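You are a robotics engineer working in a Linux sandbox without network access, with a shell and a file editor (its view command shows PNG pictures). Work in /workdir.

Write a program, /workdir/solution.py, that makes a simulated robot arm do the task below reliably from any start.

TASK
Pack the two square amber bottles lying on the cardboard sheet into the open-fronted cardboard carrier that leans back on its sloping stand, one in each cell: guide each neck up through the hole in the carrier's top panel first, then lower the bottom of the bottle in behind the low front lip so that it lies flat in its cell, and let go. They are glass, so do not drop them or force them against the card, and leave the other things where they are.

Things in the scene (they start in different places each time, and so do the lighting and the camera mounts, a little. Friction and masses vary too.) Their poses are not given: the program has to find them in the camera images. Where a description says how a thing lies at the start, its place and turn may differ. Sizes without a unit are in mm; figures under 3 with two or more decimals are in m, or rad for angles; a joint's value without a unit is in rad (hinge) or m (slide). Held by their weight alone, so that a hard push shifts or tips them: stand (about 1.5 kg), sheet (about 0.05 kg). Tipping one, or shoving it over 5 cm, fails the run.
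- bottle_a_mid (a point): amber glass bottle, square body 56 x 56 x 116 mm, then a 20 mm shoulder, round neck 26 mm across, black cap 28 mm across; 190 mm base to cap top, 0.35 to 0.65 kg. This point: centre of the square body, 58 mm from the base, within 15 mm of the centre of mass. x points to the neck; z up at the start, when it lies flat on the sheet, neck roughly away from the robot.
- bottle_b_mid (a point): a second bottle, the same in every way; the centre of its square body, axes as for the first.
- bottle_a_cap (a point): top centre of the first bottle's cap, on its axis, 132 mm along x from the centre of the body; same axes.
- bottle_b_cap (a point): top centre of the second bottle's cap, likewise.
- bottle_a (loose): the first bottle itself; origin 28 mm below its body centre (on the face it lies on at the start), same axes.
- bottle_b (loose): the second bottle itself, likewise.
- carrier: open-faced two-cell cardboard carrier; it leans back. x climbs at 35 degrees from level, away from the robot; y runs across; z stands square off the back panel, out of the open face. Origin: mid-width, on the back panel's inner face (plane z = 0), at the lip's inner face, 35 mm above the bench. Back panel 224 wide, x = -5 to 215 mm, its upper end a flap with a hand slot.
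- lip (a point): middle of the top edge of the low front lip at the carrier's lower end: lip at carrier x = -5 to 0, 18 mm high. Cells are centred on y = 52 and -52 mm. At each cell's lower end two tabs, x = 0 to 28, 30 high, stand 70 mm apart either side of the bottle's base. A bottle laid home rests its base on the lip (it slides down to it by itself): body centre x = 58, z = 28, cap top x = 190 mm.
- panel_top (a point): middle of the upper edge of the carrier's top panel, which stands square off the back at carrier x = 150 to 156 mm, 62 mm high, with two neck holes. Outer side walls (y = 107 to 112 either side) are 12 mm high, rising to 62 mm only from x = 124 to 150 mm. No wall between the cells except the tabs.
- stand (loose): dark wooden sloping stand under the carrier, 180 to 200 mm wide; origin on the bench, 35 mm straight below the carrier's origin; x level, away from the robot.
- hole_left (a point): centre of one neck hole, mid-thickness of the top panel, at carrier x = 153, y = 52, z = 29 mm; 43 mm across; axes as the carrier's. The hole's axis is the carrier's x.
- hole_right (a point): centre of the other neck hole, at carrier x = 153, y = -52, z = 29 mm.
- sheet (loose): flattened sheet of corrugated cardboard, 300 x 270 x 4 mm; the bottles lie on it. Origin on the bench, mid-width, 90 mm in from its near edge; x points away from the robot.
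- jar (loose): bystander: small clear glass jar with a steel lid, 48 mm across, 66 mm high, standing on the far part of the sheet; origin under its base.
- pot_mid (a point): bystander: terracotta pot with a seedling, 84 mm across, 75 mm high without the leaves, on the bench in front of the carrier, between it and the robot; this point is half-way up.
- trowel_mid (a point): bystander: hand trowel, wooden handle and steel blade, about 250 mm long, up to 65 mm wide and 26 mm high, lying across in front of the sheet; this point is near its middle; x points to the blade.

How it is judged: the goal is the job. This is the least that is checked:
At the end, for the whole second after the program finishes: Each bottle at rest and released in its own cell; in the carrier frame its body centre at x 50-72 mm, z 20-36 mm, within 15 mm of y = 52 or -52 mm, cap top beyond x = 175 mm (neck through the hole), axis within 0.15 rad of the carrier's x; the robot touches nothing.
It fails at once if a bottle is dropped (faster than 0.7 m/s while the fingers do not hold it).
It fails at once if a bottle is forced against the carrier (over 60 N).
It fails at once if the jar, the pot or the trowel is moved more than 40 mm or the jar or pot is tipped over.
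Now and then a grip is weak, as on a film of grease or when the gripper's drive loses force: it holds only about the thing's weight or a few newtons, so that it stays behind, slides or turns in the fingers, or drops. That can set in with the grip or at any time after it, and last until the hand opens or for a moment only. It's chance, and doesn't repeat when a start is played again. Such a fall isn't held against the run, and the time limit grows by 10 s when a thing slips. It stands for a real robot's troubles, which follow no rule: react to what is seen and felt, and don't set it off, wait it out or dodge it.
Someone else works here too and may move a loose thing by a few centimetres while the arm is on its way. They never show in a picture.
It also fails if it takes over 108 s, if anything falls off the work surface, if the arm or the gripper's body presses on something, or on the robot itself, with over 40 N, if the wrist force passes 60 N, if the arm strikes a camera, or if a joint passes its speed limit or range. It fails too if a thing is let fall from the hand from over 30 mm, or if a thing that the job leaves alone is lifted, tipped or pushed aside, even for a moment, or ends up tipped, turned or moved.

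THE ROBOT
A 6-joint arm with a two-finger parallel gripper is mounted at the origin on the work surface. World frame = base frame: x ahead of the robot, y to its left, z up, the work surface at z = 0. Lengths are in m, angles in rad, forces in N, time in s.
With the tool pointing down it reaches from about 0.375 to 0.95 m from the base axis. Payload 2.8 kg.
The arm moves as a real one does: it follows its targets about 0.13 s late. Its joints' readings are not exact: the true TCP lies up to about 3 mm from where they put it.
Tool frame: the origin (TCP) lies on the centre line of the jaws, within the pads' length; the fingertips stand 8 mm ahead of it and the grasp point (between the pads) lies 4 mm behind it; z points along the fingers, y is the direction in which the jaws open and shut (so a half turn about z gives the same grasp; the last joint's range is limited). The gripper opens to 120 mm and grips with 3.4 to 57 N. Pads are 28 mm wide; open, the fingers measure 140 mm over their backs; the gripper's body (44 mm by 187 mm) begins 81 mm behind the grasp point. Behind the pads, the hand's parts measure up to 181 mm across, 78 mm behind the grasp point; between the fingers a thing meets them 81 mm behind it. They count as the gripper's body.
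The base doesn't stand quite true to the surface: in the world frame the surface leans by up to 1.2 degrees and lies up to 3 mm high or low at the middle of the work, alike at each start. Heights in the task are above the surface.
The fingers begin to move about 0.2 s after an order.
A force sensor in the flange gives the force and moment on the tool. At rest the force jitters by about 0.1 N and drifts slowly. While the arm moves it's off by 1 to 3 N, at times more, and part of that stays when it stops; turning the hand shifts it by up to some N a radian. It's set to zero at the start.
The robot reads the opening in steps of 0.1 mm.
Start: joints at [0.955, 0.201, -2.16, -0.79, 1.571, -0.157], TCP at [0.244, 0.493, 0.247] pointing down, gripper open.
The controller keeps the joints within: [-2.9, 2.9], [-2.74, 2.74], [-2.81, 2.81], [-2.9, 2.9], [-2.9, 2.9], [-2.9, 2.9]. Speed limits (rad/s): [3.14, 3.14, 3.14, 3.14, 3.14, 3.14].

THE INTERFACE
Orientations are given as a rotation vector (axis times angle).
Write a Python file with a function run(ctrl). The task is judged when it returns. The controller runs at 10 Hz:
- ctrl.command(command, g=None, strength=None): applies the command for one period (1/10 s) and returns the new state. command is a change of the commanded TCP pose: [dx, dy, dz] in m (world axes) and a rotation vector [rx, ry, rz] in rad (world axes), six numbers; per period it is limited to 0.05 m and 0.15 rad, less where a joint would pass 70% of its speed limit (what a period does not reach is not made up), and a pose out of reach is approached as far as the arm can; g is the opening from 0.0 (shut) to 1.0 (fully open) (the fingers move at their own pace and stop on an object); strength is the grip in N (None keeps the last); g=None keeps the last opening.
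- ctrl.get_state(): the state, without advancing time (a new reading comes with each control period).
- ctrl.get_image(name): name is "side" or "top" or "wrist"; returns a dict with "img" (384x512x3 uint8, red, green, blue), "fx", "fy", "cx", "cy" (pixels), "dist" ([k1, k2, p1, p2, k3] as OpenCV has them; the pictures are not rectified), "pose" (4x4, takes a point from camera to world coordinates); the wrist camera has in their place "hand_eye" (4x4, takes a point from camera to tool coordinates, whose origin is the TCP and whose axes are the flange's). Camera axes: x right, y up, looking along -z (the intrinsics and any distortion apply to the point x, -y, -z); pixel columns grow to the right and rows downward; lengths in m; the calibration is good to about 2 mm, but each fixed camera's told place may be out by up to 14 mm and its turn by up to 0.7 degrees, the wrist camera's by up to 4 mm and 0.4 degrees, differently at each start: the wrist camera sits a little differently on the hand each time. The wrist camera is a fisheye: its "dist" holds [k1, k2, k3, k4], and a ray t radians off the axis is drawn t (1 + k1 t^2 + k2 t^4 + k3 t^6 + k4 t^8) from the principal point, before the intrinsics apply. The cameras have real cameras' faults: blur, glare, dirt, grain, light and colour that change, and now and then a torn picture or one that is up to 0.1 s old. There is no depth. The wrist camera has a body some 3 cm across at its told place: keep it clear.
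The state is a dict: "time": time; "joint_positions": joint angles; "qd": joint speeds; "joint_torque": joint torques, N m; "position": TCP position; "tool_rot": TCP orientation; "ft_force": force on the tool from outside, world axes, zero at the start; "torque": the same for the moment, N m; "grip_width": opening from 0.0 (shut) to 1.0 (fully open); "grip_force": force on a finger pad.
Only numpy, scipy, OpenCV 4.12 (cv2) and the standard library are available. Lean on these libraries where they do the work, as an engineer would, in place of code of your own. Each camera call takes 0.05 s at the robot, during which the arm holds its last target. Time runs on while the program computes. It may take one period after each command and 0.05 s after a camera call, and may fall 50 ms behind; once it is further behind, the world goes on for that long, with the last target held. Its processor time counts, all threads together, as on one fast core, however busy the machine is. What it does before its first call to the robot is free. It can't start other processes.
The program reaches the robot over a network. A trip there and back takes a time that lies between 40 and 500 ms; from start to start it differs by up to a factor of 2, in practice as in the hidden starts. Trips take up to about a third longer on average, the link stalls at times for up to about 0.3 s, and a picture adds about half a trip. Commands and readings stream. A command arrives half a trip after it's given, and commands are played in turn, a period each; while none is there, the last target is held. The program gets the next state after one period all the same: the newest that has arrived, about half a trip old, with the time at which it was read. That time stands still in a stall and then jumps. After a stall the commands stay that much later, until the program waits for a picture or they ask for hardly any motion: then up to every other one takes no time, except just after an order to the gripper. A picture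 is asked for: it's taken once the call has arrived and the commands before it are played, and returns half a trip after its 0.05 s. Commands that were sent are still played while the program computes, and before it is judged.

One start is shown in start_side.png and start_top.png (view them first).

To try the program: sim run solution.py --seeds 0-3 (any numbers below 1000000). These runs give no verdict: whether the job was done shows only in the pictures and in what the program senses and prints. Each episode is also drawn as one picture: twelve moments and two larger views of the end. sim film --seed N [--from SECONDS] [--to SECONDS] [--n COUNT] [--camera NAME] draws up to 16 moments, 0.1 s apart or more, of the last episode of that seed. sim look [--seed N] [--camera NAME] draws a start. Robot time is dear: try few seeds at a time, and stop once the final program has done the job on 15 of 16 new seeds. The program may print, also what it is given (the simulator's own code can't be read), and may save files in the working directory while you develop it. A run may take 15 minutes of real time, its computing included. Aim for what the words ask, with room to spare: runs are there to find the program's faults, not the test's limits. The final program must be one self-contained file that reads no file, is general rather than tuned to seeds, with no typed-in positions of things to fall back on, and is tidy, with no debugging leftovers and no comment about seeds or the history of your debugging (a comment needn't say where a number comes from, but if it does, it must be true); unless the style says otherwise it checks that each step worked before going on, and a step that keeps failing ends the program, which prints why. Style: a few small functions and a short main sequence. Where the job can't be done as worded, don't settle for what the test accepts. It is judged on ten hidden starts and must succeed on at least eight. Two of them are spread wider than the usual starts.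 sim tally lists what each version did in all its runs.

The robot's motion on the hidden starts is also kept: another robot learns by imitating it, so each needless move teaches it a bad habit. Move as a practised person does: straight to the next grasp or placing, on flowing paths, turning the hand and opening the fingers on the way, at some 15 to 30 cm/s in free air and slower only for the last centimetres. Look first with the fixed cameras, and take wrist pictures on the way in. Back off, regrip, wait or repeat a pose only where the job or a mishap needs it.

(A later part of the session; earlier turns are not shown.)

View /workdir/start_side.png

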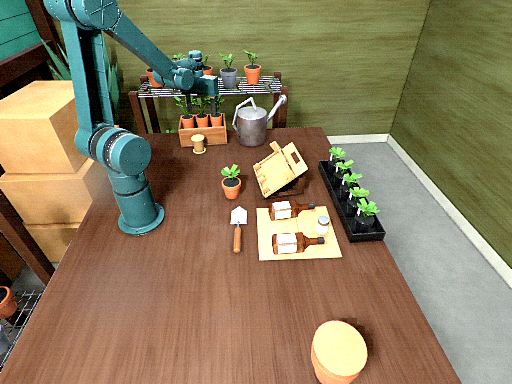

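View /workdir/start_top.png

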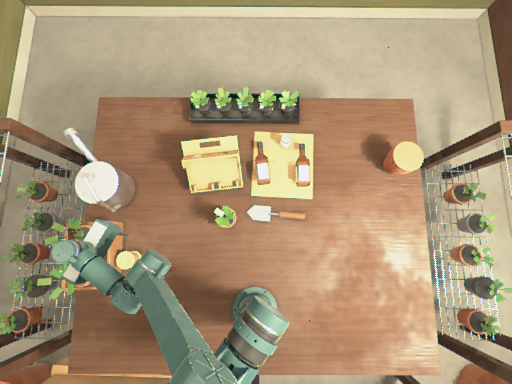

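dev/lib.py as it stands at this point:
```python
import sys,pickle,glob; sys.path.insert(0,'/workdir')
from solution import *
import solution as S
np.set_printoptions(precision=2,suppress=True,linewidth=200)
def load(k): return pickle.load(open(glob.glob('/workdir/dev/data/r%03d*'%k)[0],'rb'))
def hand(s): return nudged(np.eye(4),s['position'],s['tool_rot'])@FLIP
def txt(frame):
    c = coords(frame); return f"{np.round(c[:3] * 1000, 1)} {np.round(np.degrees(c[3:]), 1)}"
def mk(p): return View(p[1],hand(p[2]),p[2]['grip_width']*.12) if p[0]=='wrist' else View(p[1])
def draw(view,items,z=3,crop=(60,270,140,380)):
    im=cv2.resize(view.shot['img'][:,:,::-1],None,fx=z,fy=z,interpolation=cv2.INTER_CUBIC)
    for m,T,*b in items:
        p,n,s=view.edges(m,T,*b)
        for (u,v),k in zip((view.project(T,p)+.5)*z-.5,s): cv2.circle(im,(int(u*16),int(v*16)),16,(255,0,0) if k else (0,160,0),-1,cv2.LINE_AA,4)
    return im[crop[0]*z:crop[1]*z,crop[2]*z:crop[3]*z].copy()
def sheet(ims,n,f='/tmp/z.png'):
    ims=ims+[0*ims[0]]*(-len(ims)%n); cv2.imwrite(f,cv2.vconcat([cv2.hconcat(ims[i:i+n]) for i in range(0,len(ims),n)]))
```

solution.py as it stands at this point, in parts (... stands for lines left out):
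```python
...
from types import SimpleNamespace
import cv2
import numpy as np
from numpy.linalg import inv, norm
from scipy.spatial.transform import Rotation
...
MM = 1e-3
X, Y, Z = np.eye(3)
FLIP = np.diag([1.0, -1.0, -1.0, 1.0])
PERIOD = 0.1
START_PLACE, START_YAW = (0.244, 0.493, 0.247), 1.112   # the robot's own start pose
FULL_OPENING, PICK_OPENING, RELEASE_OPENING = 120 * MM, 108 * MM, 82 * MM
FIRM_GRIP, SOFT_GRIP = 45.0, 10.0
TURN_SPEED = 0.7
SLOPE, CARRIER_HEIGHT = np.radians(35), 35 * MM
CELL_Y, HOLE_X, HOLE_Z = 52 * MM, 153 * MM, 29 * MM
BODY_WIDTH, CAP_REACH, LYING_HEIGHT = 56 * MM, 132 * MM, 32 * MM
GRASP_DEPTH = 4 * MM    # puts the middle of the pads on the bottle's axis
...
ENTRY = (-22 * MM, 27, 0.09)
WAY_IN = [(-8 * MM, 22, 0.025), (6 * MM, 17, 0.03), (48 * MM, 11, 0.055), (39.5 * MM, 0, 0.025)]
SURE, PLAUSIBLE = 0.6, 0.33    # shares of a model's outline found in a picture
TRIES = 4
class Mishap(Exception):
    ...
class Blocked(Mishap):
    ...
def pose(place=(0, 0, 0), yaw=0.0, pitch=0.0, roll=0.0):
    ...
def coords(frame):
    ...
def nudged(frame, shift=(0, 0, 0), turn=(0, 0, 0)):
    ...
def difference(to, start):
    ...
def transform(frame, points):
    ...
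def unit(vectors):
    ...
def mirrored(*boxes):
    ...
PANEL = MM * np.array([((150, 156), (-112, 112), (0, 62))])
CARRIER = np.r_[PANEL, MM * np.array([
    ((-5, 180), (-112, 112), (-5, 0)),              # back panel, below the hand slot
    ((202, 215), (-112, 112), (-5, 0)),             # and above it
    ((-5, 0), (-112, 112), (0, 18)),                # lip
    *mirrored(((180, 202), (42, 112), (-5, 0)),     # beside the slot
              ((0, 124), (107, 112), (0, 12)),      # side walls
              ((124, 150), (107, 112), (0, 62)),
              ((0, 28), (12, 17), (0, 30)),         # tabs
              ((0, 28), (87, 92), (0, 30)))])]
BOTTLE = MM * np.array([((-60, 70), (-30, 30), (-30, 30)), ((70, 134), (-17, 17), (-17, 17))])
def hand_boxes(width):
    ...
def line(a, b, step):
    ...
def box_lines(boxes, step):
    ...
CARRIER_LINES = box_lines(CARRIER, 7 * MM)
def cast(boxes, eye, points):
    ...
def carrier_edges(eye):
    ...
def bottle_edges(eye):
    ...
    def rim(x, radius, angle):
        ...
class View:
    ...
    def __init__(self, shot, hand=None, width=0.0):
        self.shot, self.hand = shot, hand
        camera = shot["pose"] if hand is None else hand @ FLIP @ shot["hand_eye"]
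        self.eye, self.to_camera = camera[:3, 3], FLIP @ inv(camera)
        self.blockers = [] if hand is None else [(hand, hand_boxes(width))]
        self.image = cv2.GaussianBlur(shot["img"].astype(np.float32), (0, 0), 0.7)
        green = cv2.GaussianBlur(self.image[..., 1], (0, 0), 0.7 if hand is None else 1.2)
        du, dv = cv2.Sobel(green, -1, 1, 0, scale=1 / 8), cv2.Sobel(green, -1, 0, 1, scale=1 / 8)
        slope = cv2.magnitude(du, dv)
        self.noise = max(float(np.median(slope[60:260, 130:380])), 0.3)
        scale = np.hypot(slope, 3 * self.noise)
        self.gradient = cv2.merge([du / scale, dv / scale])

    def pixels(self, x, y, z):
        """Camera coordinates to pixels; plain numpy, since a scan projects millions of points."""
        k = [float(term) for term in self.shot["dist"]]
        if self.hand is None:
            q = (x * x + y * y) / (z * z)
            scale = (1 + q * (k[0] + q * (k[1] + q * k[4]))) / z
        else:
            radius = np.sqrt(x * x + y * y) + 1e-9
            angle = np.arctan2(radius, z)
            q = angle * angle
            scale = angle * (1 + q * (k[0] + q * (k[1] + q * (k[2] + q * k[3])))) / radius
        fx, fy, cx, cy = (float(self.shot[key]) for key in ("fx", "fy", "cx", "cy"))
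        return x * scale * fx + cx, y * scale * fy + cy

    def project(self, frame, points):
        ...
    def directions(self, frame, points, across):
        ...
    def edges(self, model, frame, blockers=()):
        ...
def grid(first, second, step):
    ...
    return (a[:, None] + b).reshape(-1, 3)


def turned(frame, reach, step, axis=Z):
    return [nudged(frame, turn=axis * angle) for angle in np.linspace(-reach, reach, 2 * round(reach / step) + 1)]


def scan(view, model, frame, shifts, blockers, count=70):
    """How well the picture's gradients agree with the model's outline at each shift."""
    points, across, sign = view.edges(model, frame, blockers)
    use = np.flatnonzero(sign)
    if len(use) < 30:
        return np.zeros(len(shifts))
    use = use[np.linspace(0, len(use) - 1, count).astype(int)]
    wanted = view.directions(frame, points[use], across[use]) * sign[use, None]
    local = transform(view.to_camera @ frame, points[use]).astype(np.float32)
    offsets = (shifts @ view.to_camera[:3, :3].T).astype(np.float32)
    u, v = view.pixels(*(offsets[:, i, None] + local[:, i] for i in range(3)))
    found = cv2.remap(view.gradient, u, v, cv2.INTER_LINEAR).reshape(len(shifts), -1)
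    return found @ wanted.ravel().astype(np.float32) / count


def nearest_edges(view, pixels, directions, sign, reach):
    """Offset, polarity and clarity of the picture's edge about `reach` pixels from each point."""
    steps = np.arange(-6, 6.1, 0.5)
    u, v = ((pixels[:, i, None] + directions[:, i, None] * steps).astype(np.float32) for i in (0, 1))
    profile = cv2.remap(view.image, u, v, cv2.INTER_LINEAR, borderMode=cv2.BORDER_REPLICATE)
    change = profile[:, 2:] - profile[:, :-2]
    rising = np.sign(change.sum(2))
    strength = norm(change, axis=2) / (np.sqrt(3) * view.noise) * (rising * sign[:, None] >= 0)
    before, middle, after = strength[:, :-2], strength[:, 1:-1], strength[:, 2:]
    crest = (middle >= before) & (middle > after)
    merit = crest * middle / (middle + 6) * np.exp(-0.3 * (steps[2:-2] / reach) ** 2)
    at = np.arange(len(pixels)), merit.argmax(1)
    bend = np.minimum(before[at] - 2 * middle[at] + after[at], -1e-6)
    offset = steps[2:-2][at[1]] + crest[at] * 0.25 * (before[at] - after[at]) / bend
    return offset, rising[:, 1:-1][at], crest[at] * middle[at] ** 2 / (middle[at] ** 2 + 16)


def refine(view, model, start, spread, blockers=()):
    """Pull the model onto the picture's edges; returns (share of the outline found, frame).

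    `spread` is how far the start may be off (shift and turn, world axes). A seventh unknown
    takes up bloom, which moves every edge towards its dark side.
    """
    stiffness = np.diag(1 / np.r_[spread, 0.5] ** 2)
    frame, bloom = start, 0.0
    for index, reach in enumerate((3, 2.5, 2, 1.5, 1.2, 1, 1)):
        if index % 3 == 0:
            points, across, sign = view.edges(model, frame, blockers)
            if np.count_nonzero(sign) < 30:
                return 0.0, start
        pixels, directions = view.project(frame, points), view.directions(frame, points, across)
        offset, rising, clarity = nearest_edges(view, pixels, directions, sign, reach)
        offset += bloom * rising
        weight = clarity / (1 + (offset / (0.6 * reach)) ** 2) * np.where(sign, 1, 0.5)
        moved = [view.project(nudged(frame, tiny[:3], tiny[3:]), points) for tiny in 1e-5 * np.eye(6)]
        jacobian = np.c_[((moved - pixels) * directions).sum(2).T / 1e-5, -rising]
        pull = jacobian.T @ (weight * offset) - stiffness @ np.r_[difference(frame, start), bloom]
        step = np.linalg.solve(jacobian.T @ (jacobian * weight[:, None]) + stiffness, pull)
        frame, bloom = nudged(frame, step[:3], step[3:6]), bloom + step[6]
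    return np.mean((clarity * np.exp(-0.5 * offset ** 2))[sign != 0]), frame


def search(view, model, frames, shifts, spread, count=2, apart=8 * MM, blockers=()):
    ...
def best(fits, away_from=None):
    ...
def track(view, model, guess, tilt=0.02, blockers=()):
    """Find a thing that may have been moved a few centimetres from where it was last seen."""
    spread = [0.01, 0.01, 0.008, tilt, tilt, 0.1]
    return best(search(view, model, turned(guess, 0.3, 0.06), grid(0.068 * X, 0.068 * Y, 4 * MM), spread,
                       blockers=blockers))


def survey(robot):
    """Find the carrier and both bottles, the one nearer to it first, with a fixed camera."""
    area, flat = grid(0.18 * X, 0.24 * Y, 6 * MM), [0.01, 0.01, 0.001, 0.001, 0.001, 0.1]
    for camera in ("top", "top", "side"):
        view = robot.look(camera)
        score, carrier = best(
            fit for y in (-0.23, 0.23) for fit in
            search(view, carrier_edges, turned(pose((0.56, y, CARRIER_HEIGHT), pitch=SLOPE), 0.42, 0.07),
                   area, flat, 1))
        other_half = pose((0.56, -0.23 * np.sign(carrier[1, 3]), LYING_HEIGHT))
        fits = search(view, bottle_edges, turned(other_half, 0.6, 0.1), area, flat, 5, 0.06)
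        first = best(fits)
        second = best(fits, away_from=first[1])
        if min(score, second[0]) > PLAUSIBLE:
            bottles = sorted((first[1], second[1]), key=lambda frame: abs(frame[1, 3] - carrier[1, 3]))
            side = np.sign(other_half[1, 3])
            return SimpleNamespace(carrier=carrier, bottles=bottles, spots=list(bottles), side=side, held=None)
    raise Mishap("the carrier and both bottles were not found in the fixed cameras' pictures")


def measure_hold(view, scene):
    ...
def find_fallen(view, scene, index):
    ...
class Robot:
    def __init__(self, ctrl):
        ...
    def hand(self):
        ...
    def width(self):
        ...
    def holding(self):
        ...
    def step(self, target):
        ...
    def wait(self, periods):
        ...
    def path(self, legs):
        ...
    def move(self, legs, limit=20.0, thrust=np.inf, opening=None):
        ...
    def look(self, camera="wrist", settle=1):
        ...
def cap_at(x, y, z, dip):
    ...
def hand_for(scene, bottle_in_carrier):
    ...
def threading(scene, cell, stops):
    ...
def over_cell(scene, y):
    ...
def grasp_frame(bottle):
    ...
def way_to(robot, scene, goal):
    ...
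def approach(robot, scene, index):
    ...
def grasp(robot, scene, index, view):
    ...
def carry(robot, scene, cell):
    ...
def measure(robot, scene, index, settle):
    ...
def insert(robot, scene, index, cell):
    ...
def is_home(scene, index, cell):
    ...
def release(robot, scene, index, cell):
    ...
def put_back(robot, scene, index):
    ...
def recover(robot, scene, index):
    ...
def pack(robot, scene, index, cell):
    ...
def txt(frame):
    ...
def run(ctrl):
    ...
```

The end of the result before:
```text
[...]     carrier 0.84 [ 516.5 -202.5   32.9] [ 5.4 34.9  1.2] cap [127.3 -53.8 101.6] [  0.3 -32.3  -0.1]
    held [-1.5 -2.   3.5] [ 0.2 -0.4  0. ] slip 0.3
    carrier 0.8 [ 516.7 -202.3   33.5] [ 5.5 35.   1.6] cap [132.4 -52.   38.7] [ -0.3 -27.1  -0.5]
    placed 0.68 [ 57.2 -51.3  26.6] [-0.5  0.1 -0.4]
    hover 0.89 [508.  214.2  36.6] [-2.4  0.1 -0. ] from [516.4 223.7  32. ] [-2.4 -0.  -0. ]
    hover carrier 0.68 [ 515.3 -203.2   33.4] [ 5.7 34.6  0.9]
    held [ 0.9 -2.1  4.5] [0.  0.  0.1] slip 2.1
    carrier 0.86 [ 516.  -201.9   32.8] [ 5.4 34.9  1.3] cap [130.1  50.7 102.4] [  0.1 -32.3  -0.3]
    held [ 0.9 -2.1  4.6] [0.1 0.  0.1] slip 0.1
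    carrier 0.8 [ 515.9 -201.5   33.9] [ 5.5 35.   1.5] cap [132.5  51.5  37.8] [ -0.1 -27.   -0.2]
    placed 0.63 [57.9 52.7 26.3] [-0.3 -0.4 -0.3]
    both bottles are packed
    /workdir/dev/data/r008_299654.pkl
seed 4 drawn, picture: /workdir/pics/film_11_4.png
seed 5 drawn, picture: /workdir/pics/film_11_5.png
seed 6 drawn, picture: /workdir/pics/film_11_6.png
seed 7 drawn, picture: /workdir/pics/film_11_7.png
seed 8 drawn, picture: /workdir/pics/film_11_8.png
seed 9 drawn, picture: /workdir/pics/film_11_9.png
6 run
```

```bash
cd /workdir/dev; cat > t14.py <<'E'
from lib import *
log,pics=load(6)
print([(p[0],p[3]) for p in pics])
C=pose((.5201,.2113,.0414),*np.radians([-3.6,35.1,1.6])); W=pose((.5185,.1995,.043),*np.radians([-1.1,35.9,4.5]))
v=mk(pics[3]); bl=[(v.hand@pose(.004*Z),BOTTLE)]
print(v.noise,[ (round(s,2),txt(T)) for s,T in [refine(v,carrier_edges,C,[.01,.01,.008,.02,.02,.1],bl)]+search(v,carrier_edges,turned(C,.3,.06),grid(.068*X,.068*Y,.004),[.01,.01,.008,.02,.02,.1],5,blockers=bl)])
sheet([draw(v,[],3,(20,260,120,400)),draw(v,[(carrier_edges,C,bl)],3,(20,260,120,400)),draw(v,[(carrier_edges,W,bl)],3,(20,260,120,400)),draw(mk(pics[4]),[],3,(20,260,120,400))],2)
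for a,b in ((pics[3][3],pics[4][3]),):
  f0=log[a][2]['ft_force'];t0=log[a][2]['torque']
  for c,g,s in log[a:b]:
    h=hand(s); print(round(s['time'],1),(h[:3,:3].T@(s['ft_force']-f0)).round(1),(h[:3,:3].T@(s['torque']-t0)).round(2))
E
python3 t14.py
cat > t15.py <<'E'
from lib import *
import sys
# force along the hand's axes during each insertion, relative to rest before it
img=np.full((1200,1900,3),255,np.uint8)
for k in map(int,sys.argv[1:]):
    log,pics=load(k); w=[p for p in pics if p[0]=='wrist']
    for a,b in zip(w,w[1:]):
        if abs(coords(hand(a[2]))[4]-np.radians(8))<.04 and coords(hand(b[2]))[4]>.5:
            seg=log[a[3]:b[3]-5]; f0=seg[0][2]['ft_force']; t0=seg[0][2]['torque']
            F=np.array([hand(s)[:3,:3].T@(s['ft_force']-f0) for _,_,s in seg])
            print(k,F.min(0),F.max(0),F[:18].min(0),F[:18].max(0))
            for j in range(3): cv2.polylines(img,[np.c_[np.arange(len(F))*50,200+400*j-F[:,j]*25].astype(np.int32)],False,(0,0,255) if k==6 else (90,90,90),1)
for j in range(3):
    for n in (-4,-2,0,2,4): cv2.line(img,(0,200+400*j-n*25),(1900,200+400*j-n*25),(255,200,150))
cv2.imwrite('/tmp/o.png',img)
E
python3 t15.py 3 4 5 6 7 8
```

View /tmp/z.png

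View /tmp/o.png

```text
[('top', 0), ('wrist', 31), ('wrist', 75), ('wrist', 90), ('wrist', 130), ('wrist', 135), ('wrist', 155), ('wrist', 170), ('wrist', 213), ('wrist', 235), ('wrist', 274), ('wrist', 304), ('wrist', 351), ('wrist', 366), ('wrist', 405), ('side', 415)]
1.741398811340332 [(np.float64(0.58), '[520.9 209.5  42.2] [-3.6 34.8  1.3]'), (np.float64(0.49), '[518.4 200.   43.2] [-1.2 35.8  4.5]'), (np.float64(0.4), '[519.5 188.6  42. ] [-2.2 35.2  3.6]'), (np.float64(0.58), '[520.8 209.5  42.2] [-3.6 34.8  1.3]'), (np.float64(0.34), '[574.4 200.2  43.9] [-3.8 33.2  0.6]'), (np.float64(0.35), '[522.8 237.7  42. ] [-3.4 35.1  1.8]')]
11.3 [0. 0. 0.] [0. 0. 0.]
11.4 [-0.  -0.1 -0.1] [ 0.    0.01 -0.  ]
11.5 [-0.2  0.2  0.4] [ 0.01  0.02 -0.01]
11.6 [ 0.4 -0.3 -0.5] [0.01 0.03 0.01]
11.7 [ 0.8 -0.  -0.1] [0.01 0.03 0.02]
11.8 [1.9 0.7 0.7] [ 0.04 -0.08 -0.  ]
11.9 [ 0.1  0.3 -0.3] [ 0.01  0.06 -0.01]
12.0 [0.1 0.6 0.3] [ 0.01  0.09 -0.02]
12.1 [0.1 0.2 0.6] [-0.05  0.08 -0.01]
12.2 [ 0.9  0.2 -0.1] [-0.04  0.09  0.01]
12.2 [0.6 0.6 0.5] [-0.07  0.11 -0.01]
12.4 [0.6 0.1 1.1] [-0.1   0.15 -0.01]
12.5 [1.6 0.4 0.4] [-0.14  0.12  0.01]
12.6 [1.1 0.3 0.1] [-0.04  0.18  0.03]
12.7 [ 0.4 -0.2 -0.1] [-0.11  0.13 -0.  ]
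12.8 [0.9 0.2 0.4] [-0.11  0.16  0.01]
12.9 [0.2 1.4 0.7] [-0.06  0.21 -0.03]
13.0 [0.7 0.5 0.1] [-0.12  0.22 -0.01]
13.1 [-2.1 -0.1 -0.4] [-0.09  0.9  -0.  ]
13.2 [-2.6  0.8 -2.9] [-0.06  1.2   0.  ]
13.3 [-3.5 -0.8 -2.1] [-0.15  1.28 -0.01]
13.4 [-2.2 -0.  -1.4] [-0.13  1.07 -0.01]
13.5 [-2.8  0.8 -1.2] [-0.1   1.16 -0.03]
13.6 [-3.2  0.  -1.3] [-0.1   1.3   0.02]
13.7 [-2.5  0.2 -1. ] [-0.05  1.17 -0.  ]
13.8 [-2.2  0.7  0.2] [-0.06  1.2  -0.  ]
13.9 [-2.4  0.4 -0.1] [-0.05  1.23 -0.01]
14.0 [-2.3  1.8 -0.4] [-0.03  1.15 -0.  ]
14.1 [-2.5  1.1 -0.4] [-0.02  1.15 -0.  ]
14.2 [-1.4  1.6  1. ] [0.04 1.21 0.05]
14.3 [-1.9  1.6  0.6] [0.14 1.21 0.12]
14.4 [-1.6  1.4  1.3] [0.11 1.17 0.16]
14.5 [-0.2  0.7  1. ] [-0.05  1.04  0.07]
14.6 [1.1 1.1 1.7] [-0.13  0.82 -0.01]
14.7 [2.7 0.  1.4] [-0.17  0.63  0.02]
14.8 [1.7 0.9 1.2] [-0.15  0.69  0.02]
14.9 [2.2 1.  1.7] [-0.18  0.72 -0.01]
15.0 [1.5 0.3 1.3] [-0.15  0.75  0.01]
15.1 [2.  0.1 1.3] [-0.18  0.74  0.01]
15.2 [2.1 0.6 1.5] [-0.13  0.58  0.03]
3 [-2.28 -1.11  0.  ] [0.42 1.   2.78] [-2.21 -0.99  0.  ] [0.42 0.64 1.85]
3 [-2.65 -0.24  0.  ] [0.41 1.1  2.53] [-2.65 -0.24  0.  ] [0.41 1.1  1.87]
4 [-1.52 -1.78 -2.18] [0.65 0.35 0.32] [-0.96 -0.99 -0.87] [0.65 0.35 0.32]
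4 [-1.37 -1.6  -1.26] [0.29 0.47 1.35] [-0.86 -1.01 -0.16] [0.29 0.2  1.35]
5 [-0.82 -0.91 -1.21] [1.32 1.15 1.25] [-0.82 -0.91 -1.15] [1.32 1.15 0.09]
5 [-1.47 -0.59  0.  ] [0.47 0.83 3.01] [-1.47 -0.52  0.  ] [0.35 0.8  2.17]
6 [-3.52 -0.8  -2.87] [2.65 1.81 1.65] [-0.17 -0.29 -0.55] [1.9  1.44 1.14]
6 [-0.87 -1.33  0.  ] [1.72 2.05 2.8 ] [-0.87 -0.75  0.  ] [0.47 1.02 1.74]
6 [-0.54 -0.75 -0.13] [1.59 1.36 2.18] [-0.19 -0.45 -0.13] [0.9  1.14 1.92]
7 [-2.13 -0.82 -2.35] [0.12 0.78 0.58] [-1.58 -0.79 -1.21] [0.12 0.27 0.58]
7 [-2.07 -1.15 -3.05] [0.48 0.52 0.63] [-1.4  -0.76 -1.1 ] [0.48 0.52 0.63]
8 [-1.59 -1.49 -0.85] [0.59 0.86 0.84] [-1.   -0.96 -0.61] [0.59 0.84 0.26]
8 [-1.33 -0.33 -1.08] [1.05 1.64 1.08] [-1.33 -0.29 -0.36] [0.91 1.64 1.08]
```

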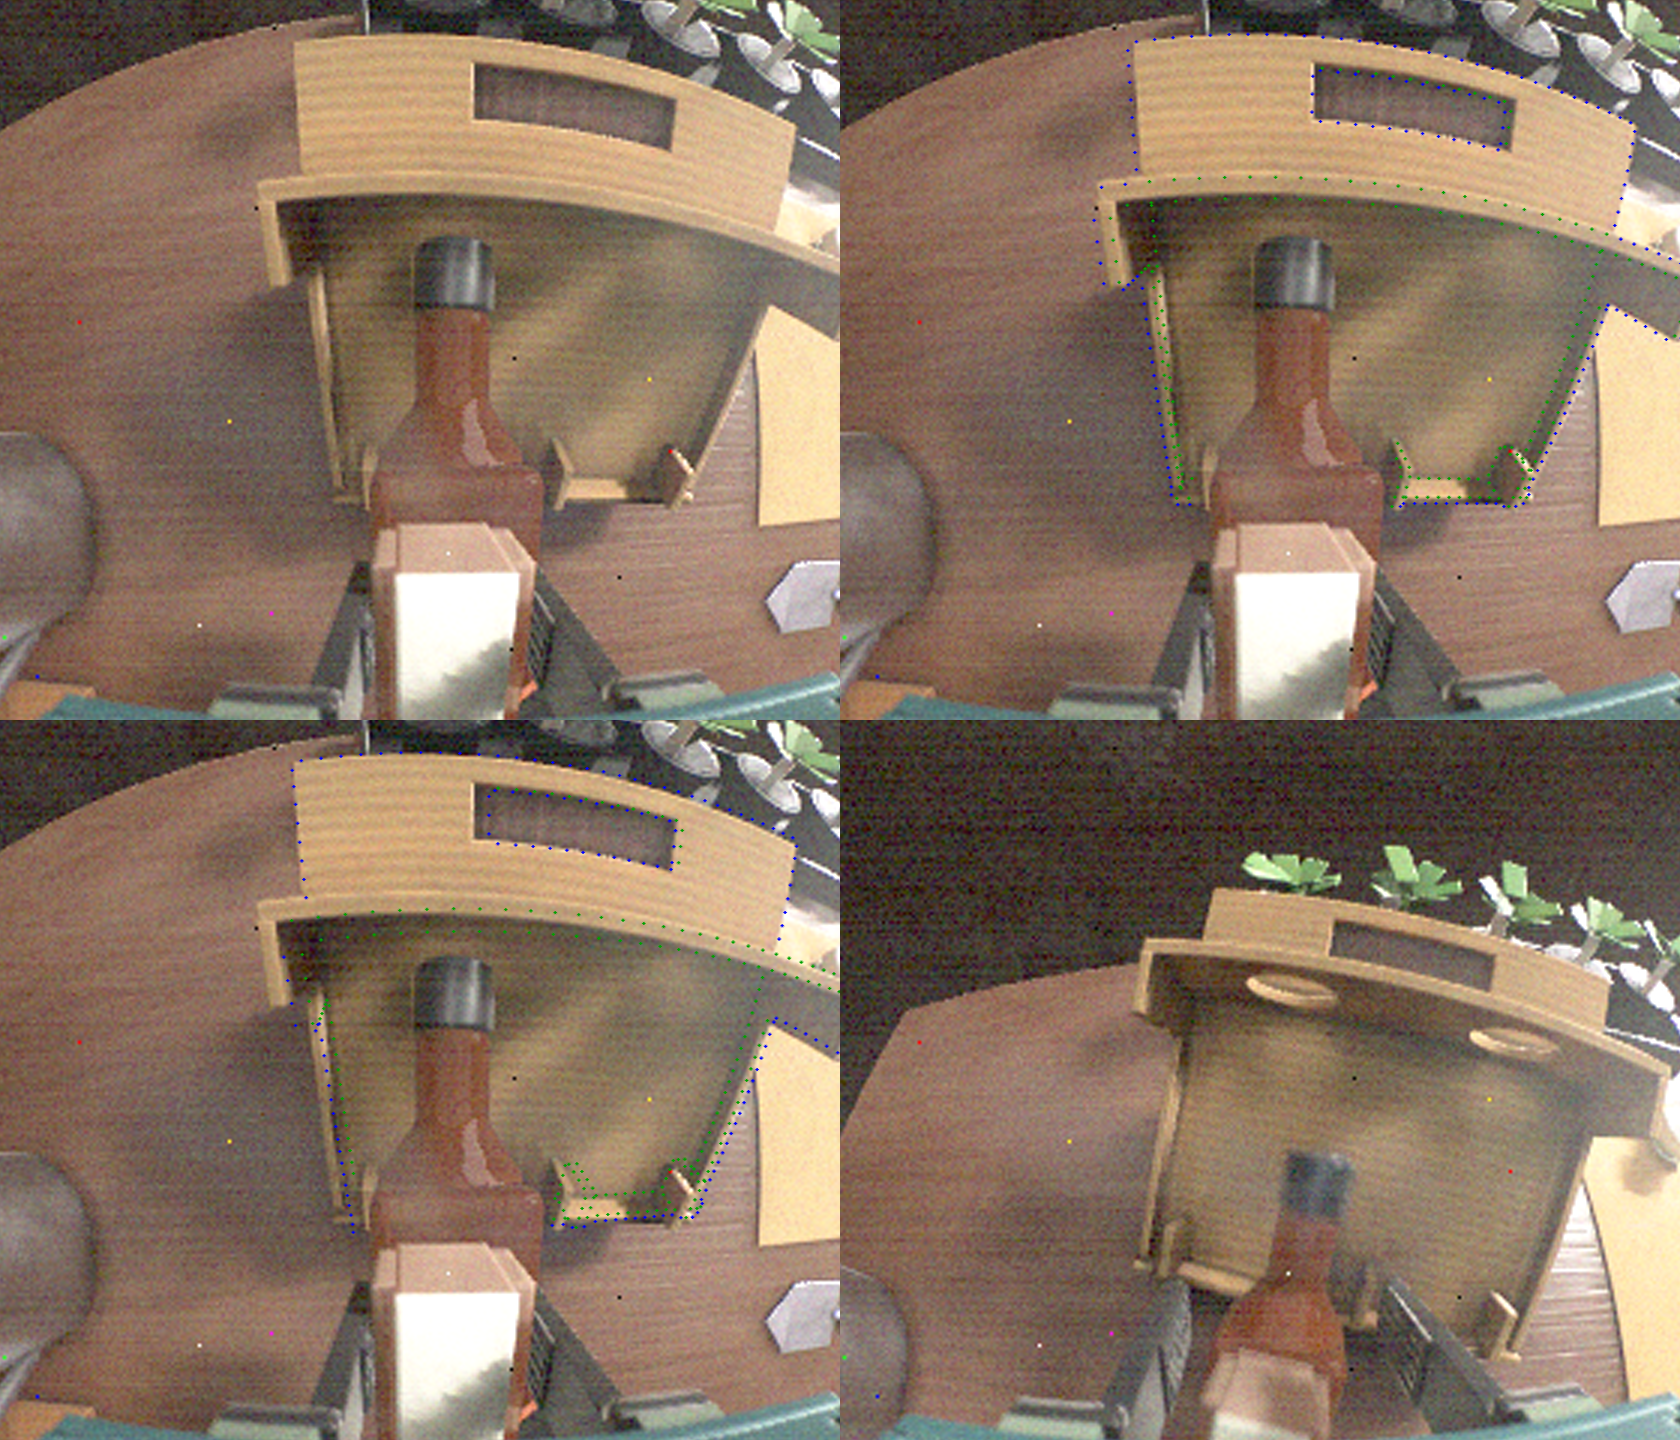

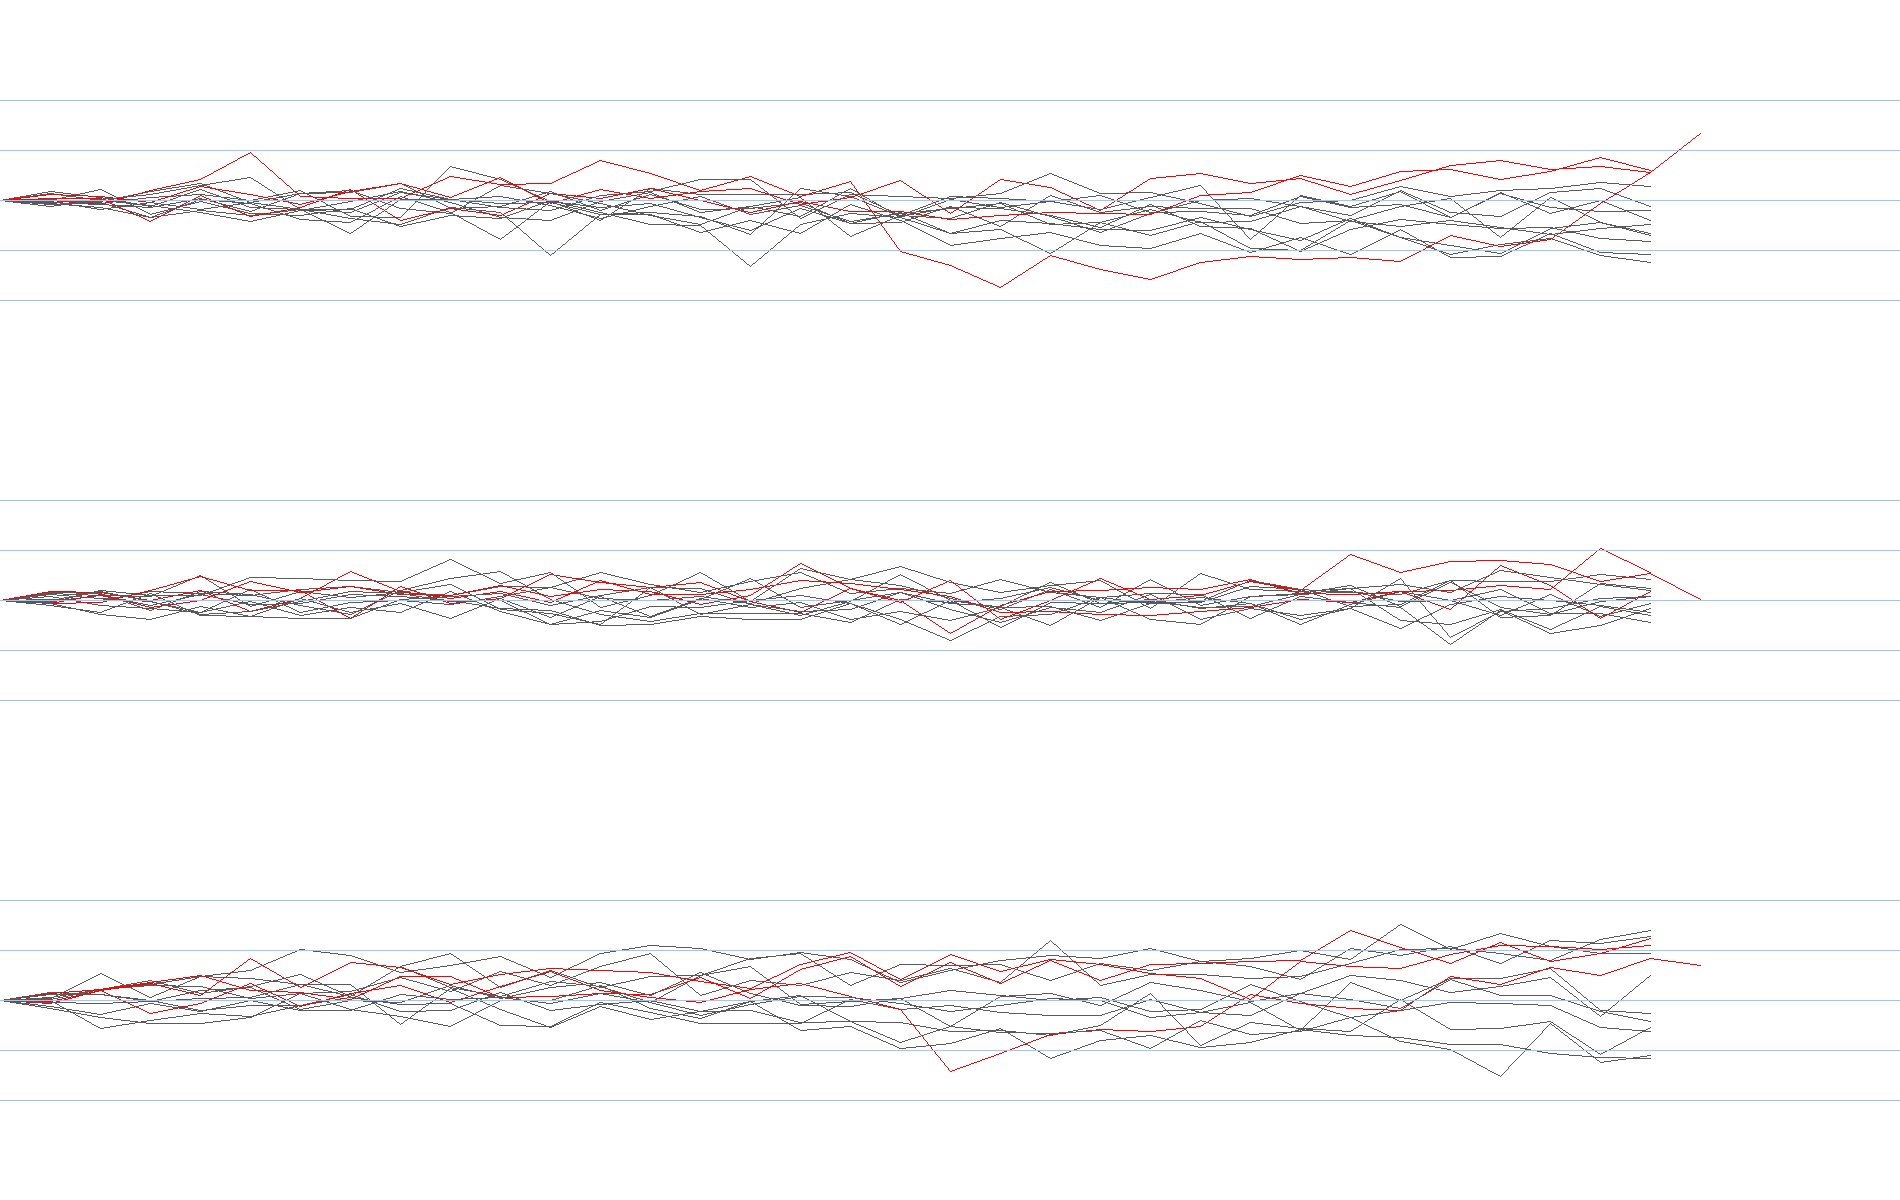

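```bash
cd /workdir/dev; cat > bench.py <<'E'
from lib import *
import os,time
from multiprocessing import Pool
def cases(k):
    """(kind, pic, truth, blockers) for the nominal eight wrist pictures of a run"""
    log,pics=load(k); w=[p for p in pics if p[0]=='wrist']; out=[]
    groups=[w[:4],w[-4:]] if len(w)==8 else [w[:3]+[None],w[-4:]]
    for n,g in enumerate(groups):
        if len(w)!=8 and k!=6: break
        v=mk(g[1]); bl=[(v.hand@pose(.004*Z),BOTTLE)]
        fits=[]
        for c in (CELL_Y,-CELL_Y):
            C=v.hand@pose(.004*Z)@inv(cap_at(.13,c,.102,32)); r=coords(C); C=pose(r[:3],r[3],SLOPE-.006,.022)
            fits+=search(v,carrier_edges,turned(C,.2,.04),grid(.04*X,.04*Y,.003),[.01,.01,.008,.01,.01,.1],4,blockers=bl)
        C=best(fits)[1]
        for kind,p in zip(('hover','stage','entry'),g):
            v=mk(p); bl=[] if kind=='hover' else [(v.hand@pose(.004*Z),BOTTLE)]
            out.append((kind,k,p,refine(v,carrier_edges,C,[.005,.005,.005,.01,.01,.02],bl)[1],bl))
        v=mk(g[0]); out.append(('bottle',k,g[0],track(v,bottle_edges,nudged(v.hand,-.085*Z),.01)[1],[]))
    return out
def spoil(p,rng,mode):
    d=dict(p[1]); im=d['img'].astype(np.float32)
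    if mode==1: im=im*.6+rng.normal(0,7,im.shape)
    if mode==2: im=cv2.GaussianBlur(im*1.9,(0,0),1)+rng.normal(0,2,im.shape)
    if mode==3:
        yy,xx=np.mgrid[:384,:512]; a=.75*np.exp(-((xx-rng.uniform(180,330))**2+(yy-rng.uniform(80,220))**2)/2/110**2)[...,None]
        im=cv2.GaussianBlur(im,(0,0),1)*(1-a)+255*a+rng.normal(0,3,im.shape)
    d['img']=np.clip(im,0,255).astype(np.uint8); return (p[0],d,p[2])
def job(i):
    kind,k,p,T,bl=CASES[i]; rng=np.random.default_rng(i); out=[]
    for mode in range(4):
        t=time.process_time(); v=mk(spoil(p,rng,mode)); r=coords(T)
        if kind=='entry': G=nudged(T,rng.normal(0,.0012,3),rng.normal(0,.005,3))
        else: G=pose(np.r_[r[:2]+rng.uniform(-.04,.04,2),.032 if kind=='bottle' else .035],r[3]+rng.uniform(-.15,.15),0 if kind=='bottle' else SLOPE)
        s,F=track(v,bottle_edges,G,.01) if kind=='bottle' else track(v,carrier_edges,G,blockers=bl)
        pt=np.array([0,0,0] if kind=='bottle' else [.153,0,.029])
        out.append((kind,k,mode,s,1000*norm(transform(F,pt)-transform(T,pt)) if F is not None else 99,time.process_time()-t))
    return out
if __name__=='__main__':
    if len(sys.argv)>1: pickle.dump(sum(Pool(4).map(cases,range(int(sys.argv[1]))),[]),open('data/cases.pkl','wb'))
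    CASES=pickle.load(open('data/cases.pkl','rb'))
    R=sum(Pool(4).map(job,range(len(CASES))),[])
    for kind in ('bottle','hover','stage','entry'):
        for mode in range(4):
            a=np.array([(r[3],r[4],r[5],r[1]) for r in R if r[0]==kind and r[2]==mode]); ok=a[:,1]<(6 if kind=='hover' else 4)
            print(kind,mode,len(a),'err med %.1f max %.1f'%(np.median(a[ok,1]),a[ok,1].max()),'score min %.2f med %.2f'%(a[ok,0].min(),np.median(a[ok,0])),'t %.2f'%a[:,2].mean(),'wrong',[(int(x[3]),round(float(x[0]),2),int(x[1])) for x in a[~ok]])
E
OMP_NUM_THREADS=1 python3 bench.py 9
cd ..; python3 - <<'E'
s=open('solution.py').read()
a=s.index("        green = cv2.Gauss"); b=s.index("    def pixels(")
s=s[:a]+'''        smooth = cv2.GaussianBlur(self.image, (0, 0), 0.7 if hand is None else 1.1)
        du, dv = cv2.Sobel(smooth, -1, 1, 0, scale=1 / 8), cv2.Sobel(smooth, -1, 0, 1, scale=1 / 8)
        green = cv2.magnitude(du[..., 1], dv[..., 1])
        self.noise = max(float(np.median(green[60:260:2, 130:380:2])), 0.3)
        uu, uv, vv = (cv2.transform(product, np.full((1, 3), 1 / 3)) for product in (du * du, du * dv, dv * dv))
        green, colour = np.sqrt(green ** 2 + (3 * self.noise) ** 2), uu + vv + (2.5 * self.noise) ** 2
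        # Per pixel: the way it brightens, and the direction of any colour edge as a doubled angle.
        self.gradient = cv2.merge([du[..., 1] / green, dv[..., 1] / green, (uu - vv) / colour, 2 * uv / colour])

'''+s[b:]
s=s.replace('''    use = np.flatnonzero(sign)
    if len(use) < 30:
        return np.zeros(len(shifts))
    use = use[np.linspace(0, len(use) - 1, count).astype(int)]
    wanted = view.directions(frame, points[use], across[use]) * sign[use, None]
''','''    if len(points) < 30:
        return np.zeros(len(shifts))
    use = np.argsort(np.arange(len(points)) * 0.618 % 1 * np.where(sign, 1, 2.5))[:count]
    du, dv = view.directions(frame, points[use], across[use]).T
    wanted = np.c_[du * sign[use], dv * sign[use], du * du - dv * dv, 2 * du * dv]
''').replace("astype(np.float32) / count","astype(np.float32) / len(use)").replace("blockers, count=70","blockers, count=90")
s=s.replace("(rising * sign[:, None] >= 0)","np.where(rising * sign[:, None] < 0, 0.25, 1)")
s=s.replace("return np.mean((clarity * np.exp(-0.5 * offset ** 2))[sign != 0]), frame","return np.average(clarity * np.exp(-0.5 * offset ** 2), weights=np.where(sign, 1, 0.5)), frame")
a=s.index("    return best(search(view, model, turned(guess, 0.3"); b=s.index("def survey")
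s=s[:a]+'''    fits = search(view, model, turned(guess, 0.3, 0.06), grid(0.068 * X, 0.068 * Y, 4 * MM), spread, 3,
                  blockers=blockers)
    return best([refine(view, model, guess, spread, blockers), *fits])


'''+s[b:]
open('solution.py','w').write(s)
E
echo; cd dev; OMP_NUM_THREADS=1 python3 bench.py;  OMP_NUM_THREADS=1 python3 t13.py | tail -7
```

```text
bottle 0 18 err med 0.0 max 0.1 score min 0.68 med 0.78 t 0.04 wrong []
bottle 1 18 err med 0.1 max 0.3 score min 0.65 med 0.75 t 0.05 wrong []
bottle 2 18 err med 1.3 max 3.9 score min 0.46 med 0.55 t 0.05 wrong [(2, 0.18, 82), (5, 0.24, 71), (5, 0.24, 85)]
bottle 3 18 err med 0.3 max 0.7 score min 0.46 med 0.60 t 0.05 wrong []
hover 0 18 err med 0.6 max 3.2 score min 0.46 med 0.76 t 0.11 wrong []
hover 1 18 err med 0.6 max 1.9 score min 0.46 med 0.73 t 0.12 wrong [(1, 0.41, 108)]
hover 2 18 err med 2.4 max 5.8 score min 0.38 med 0.72 t 0.12 wrong [(1, 0.37, 28), (1, 0.45, 27), (2, 0.19, 8), (3, 0.44, 44), (4, 0.74, 6), (5, 0.33, 40), (5, 0.36, 54), (7, 0.66, 17)]
hover 3 18 err med 1.4 max 4.2 score min 0.54 med 0.72 t 0.13 wrong [(1, 0.34, 24), (1, 0.48, 29), (4, 0.73, 6)]
stage 0 18 err med 0.3 max 3.7 score min 0.59 med 0.78 t 0.11 wrong [(6, 0.39, 27)]
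stage 1 18 err med 0.3 max 1.6 score min 0.70 med 0.76 t 0.13 wrong [(6, 0.38, 31), (6, 0.51, 12)]
stage 2 18 err med 1.3 max 2.3 score min 0.53 med 0.70 t 0.13 wrong [(5, 0.58, 4), (6, 0.37, 16)]
stage 3 18 err med 0.8 max 2.8 score min 0.52 med 0.67 t 0.13 wrong [(6, 0.3, 42)]
entry 0 18 err med 0.1 max 3.0 score min 0.52 med 0.68 t 0.11 wrong []
entry 1 18 err med 0.2 max 2.8 score min 0.50 med 0.68 t 0.13 wrong []
entry 2 18 err med 0.8 max 3.6 score min 0.46 med 0.61 t 0.13 wrong []
entry 3 18 err med 0.4 max 3.0 score min 0.51 med 0.62 t 0.13 wrong [(2, 0.47, 10), (6, 0.42, 4)]

bottle 0 18 err med 0.1 max 0.2 score min 0.68 med 0.80 t 0.07 wrong []
bottle 1 18 err med 0.1 max 0.4 score min 0.64 med 0.75 t 0.08 wrong []
bottle 2 18 err med 1.1 max 2.1 score min 0.47 med 0.56 t 0.07 wrong [(0, 0.55, 4), (2, 0.18, 82), (5, 0.24, 66), (5, 0.24, 86)]
bottle 3 18 err med 0.4 max 0.9 score min 0.46 med 0.60 t 0.08 wrong []
hover 0 18 err med 0.4 max 4.3 score min 0.63 med 0.72 t 0.17 wrong []
hover 1 18 err med 0.5 max 2.7 score min 0.60 med 0.68 t 0.17 wrong []
hover 2 18 err med 2.4 max 5.4 score min 0.38 med 0.58 t 0.17 wrong [(2, 0.13, 8), (3, 0.55, 9), (4, 0.58, 6)]
hover 3 18 err med 1.3 max 3.9 score min 0.48 med 0.62 t 0.18 wrong [(3, 0.68, 7)]
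stage 0 18 err med 0.3 max 1.8 score min 0.58 med 0.71 t 0.17 wrong []
stage 1 18 err med 0.3 max 3.6 score min 0.53 med 0.68 t 0.18 wrong []
stage 2 18 err med 1.2 max 2.4 score min 0.48 med 0.60 t 0.18 wrong [(5, 0.47, 4)]
stage 3 18 err med 0.8 max 2.8 score min 0.46 med 0.56 t 0.18 wrong []
entry 0 18 err med 0.2 max 3.0 score min 0.50 med 0.63 t 0.18 wrong []
entry 1 18 err med 0.1 max 2.9 score min 0.50 med 0.60 t 0.18 wrong []
entry 2 18 err med 0.8 max 3.6 score min 0.43 med 0.54 t 0.18 wrong []
entry 3 18 err med 0.3 max 3.7 score min 0.40 med 0.51 t 0.19 wrong []
[[1.   0.41 0.52 0.47 0.16]
 [1.   0.42 0.54 0.53 0.16]
 [1.   0.43 0.59 0.54 0.16]
 [1.   0.43 0.61 0.57 0.16]
 [1.   0.47 0.78 0.78 0.17]
 [1.   0.54 0.85 0.85 0.19]
 [1.   0.54 0.86 0.85 0.19]]
```

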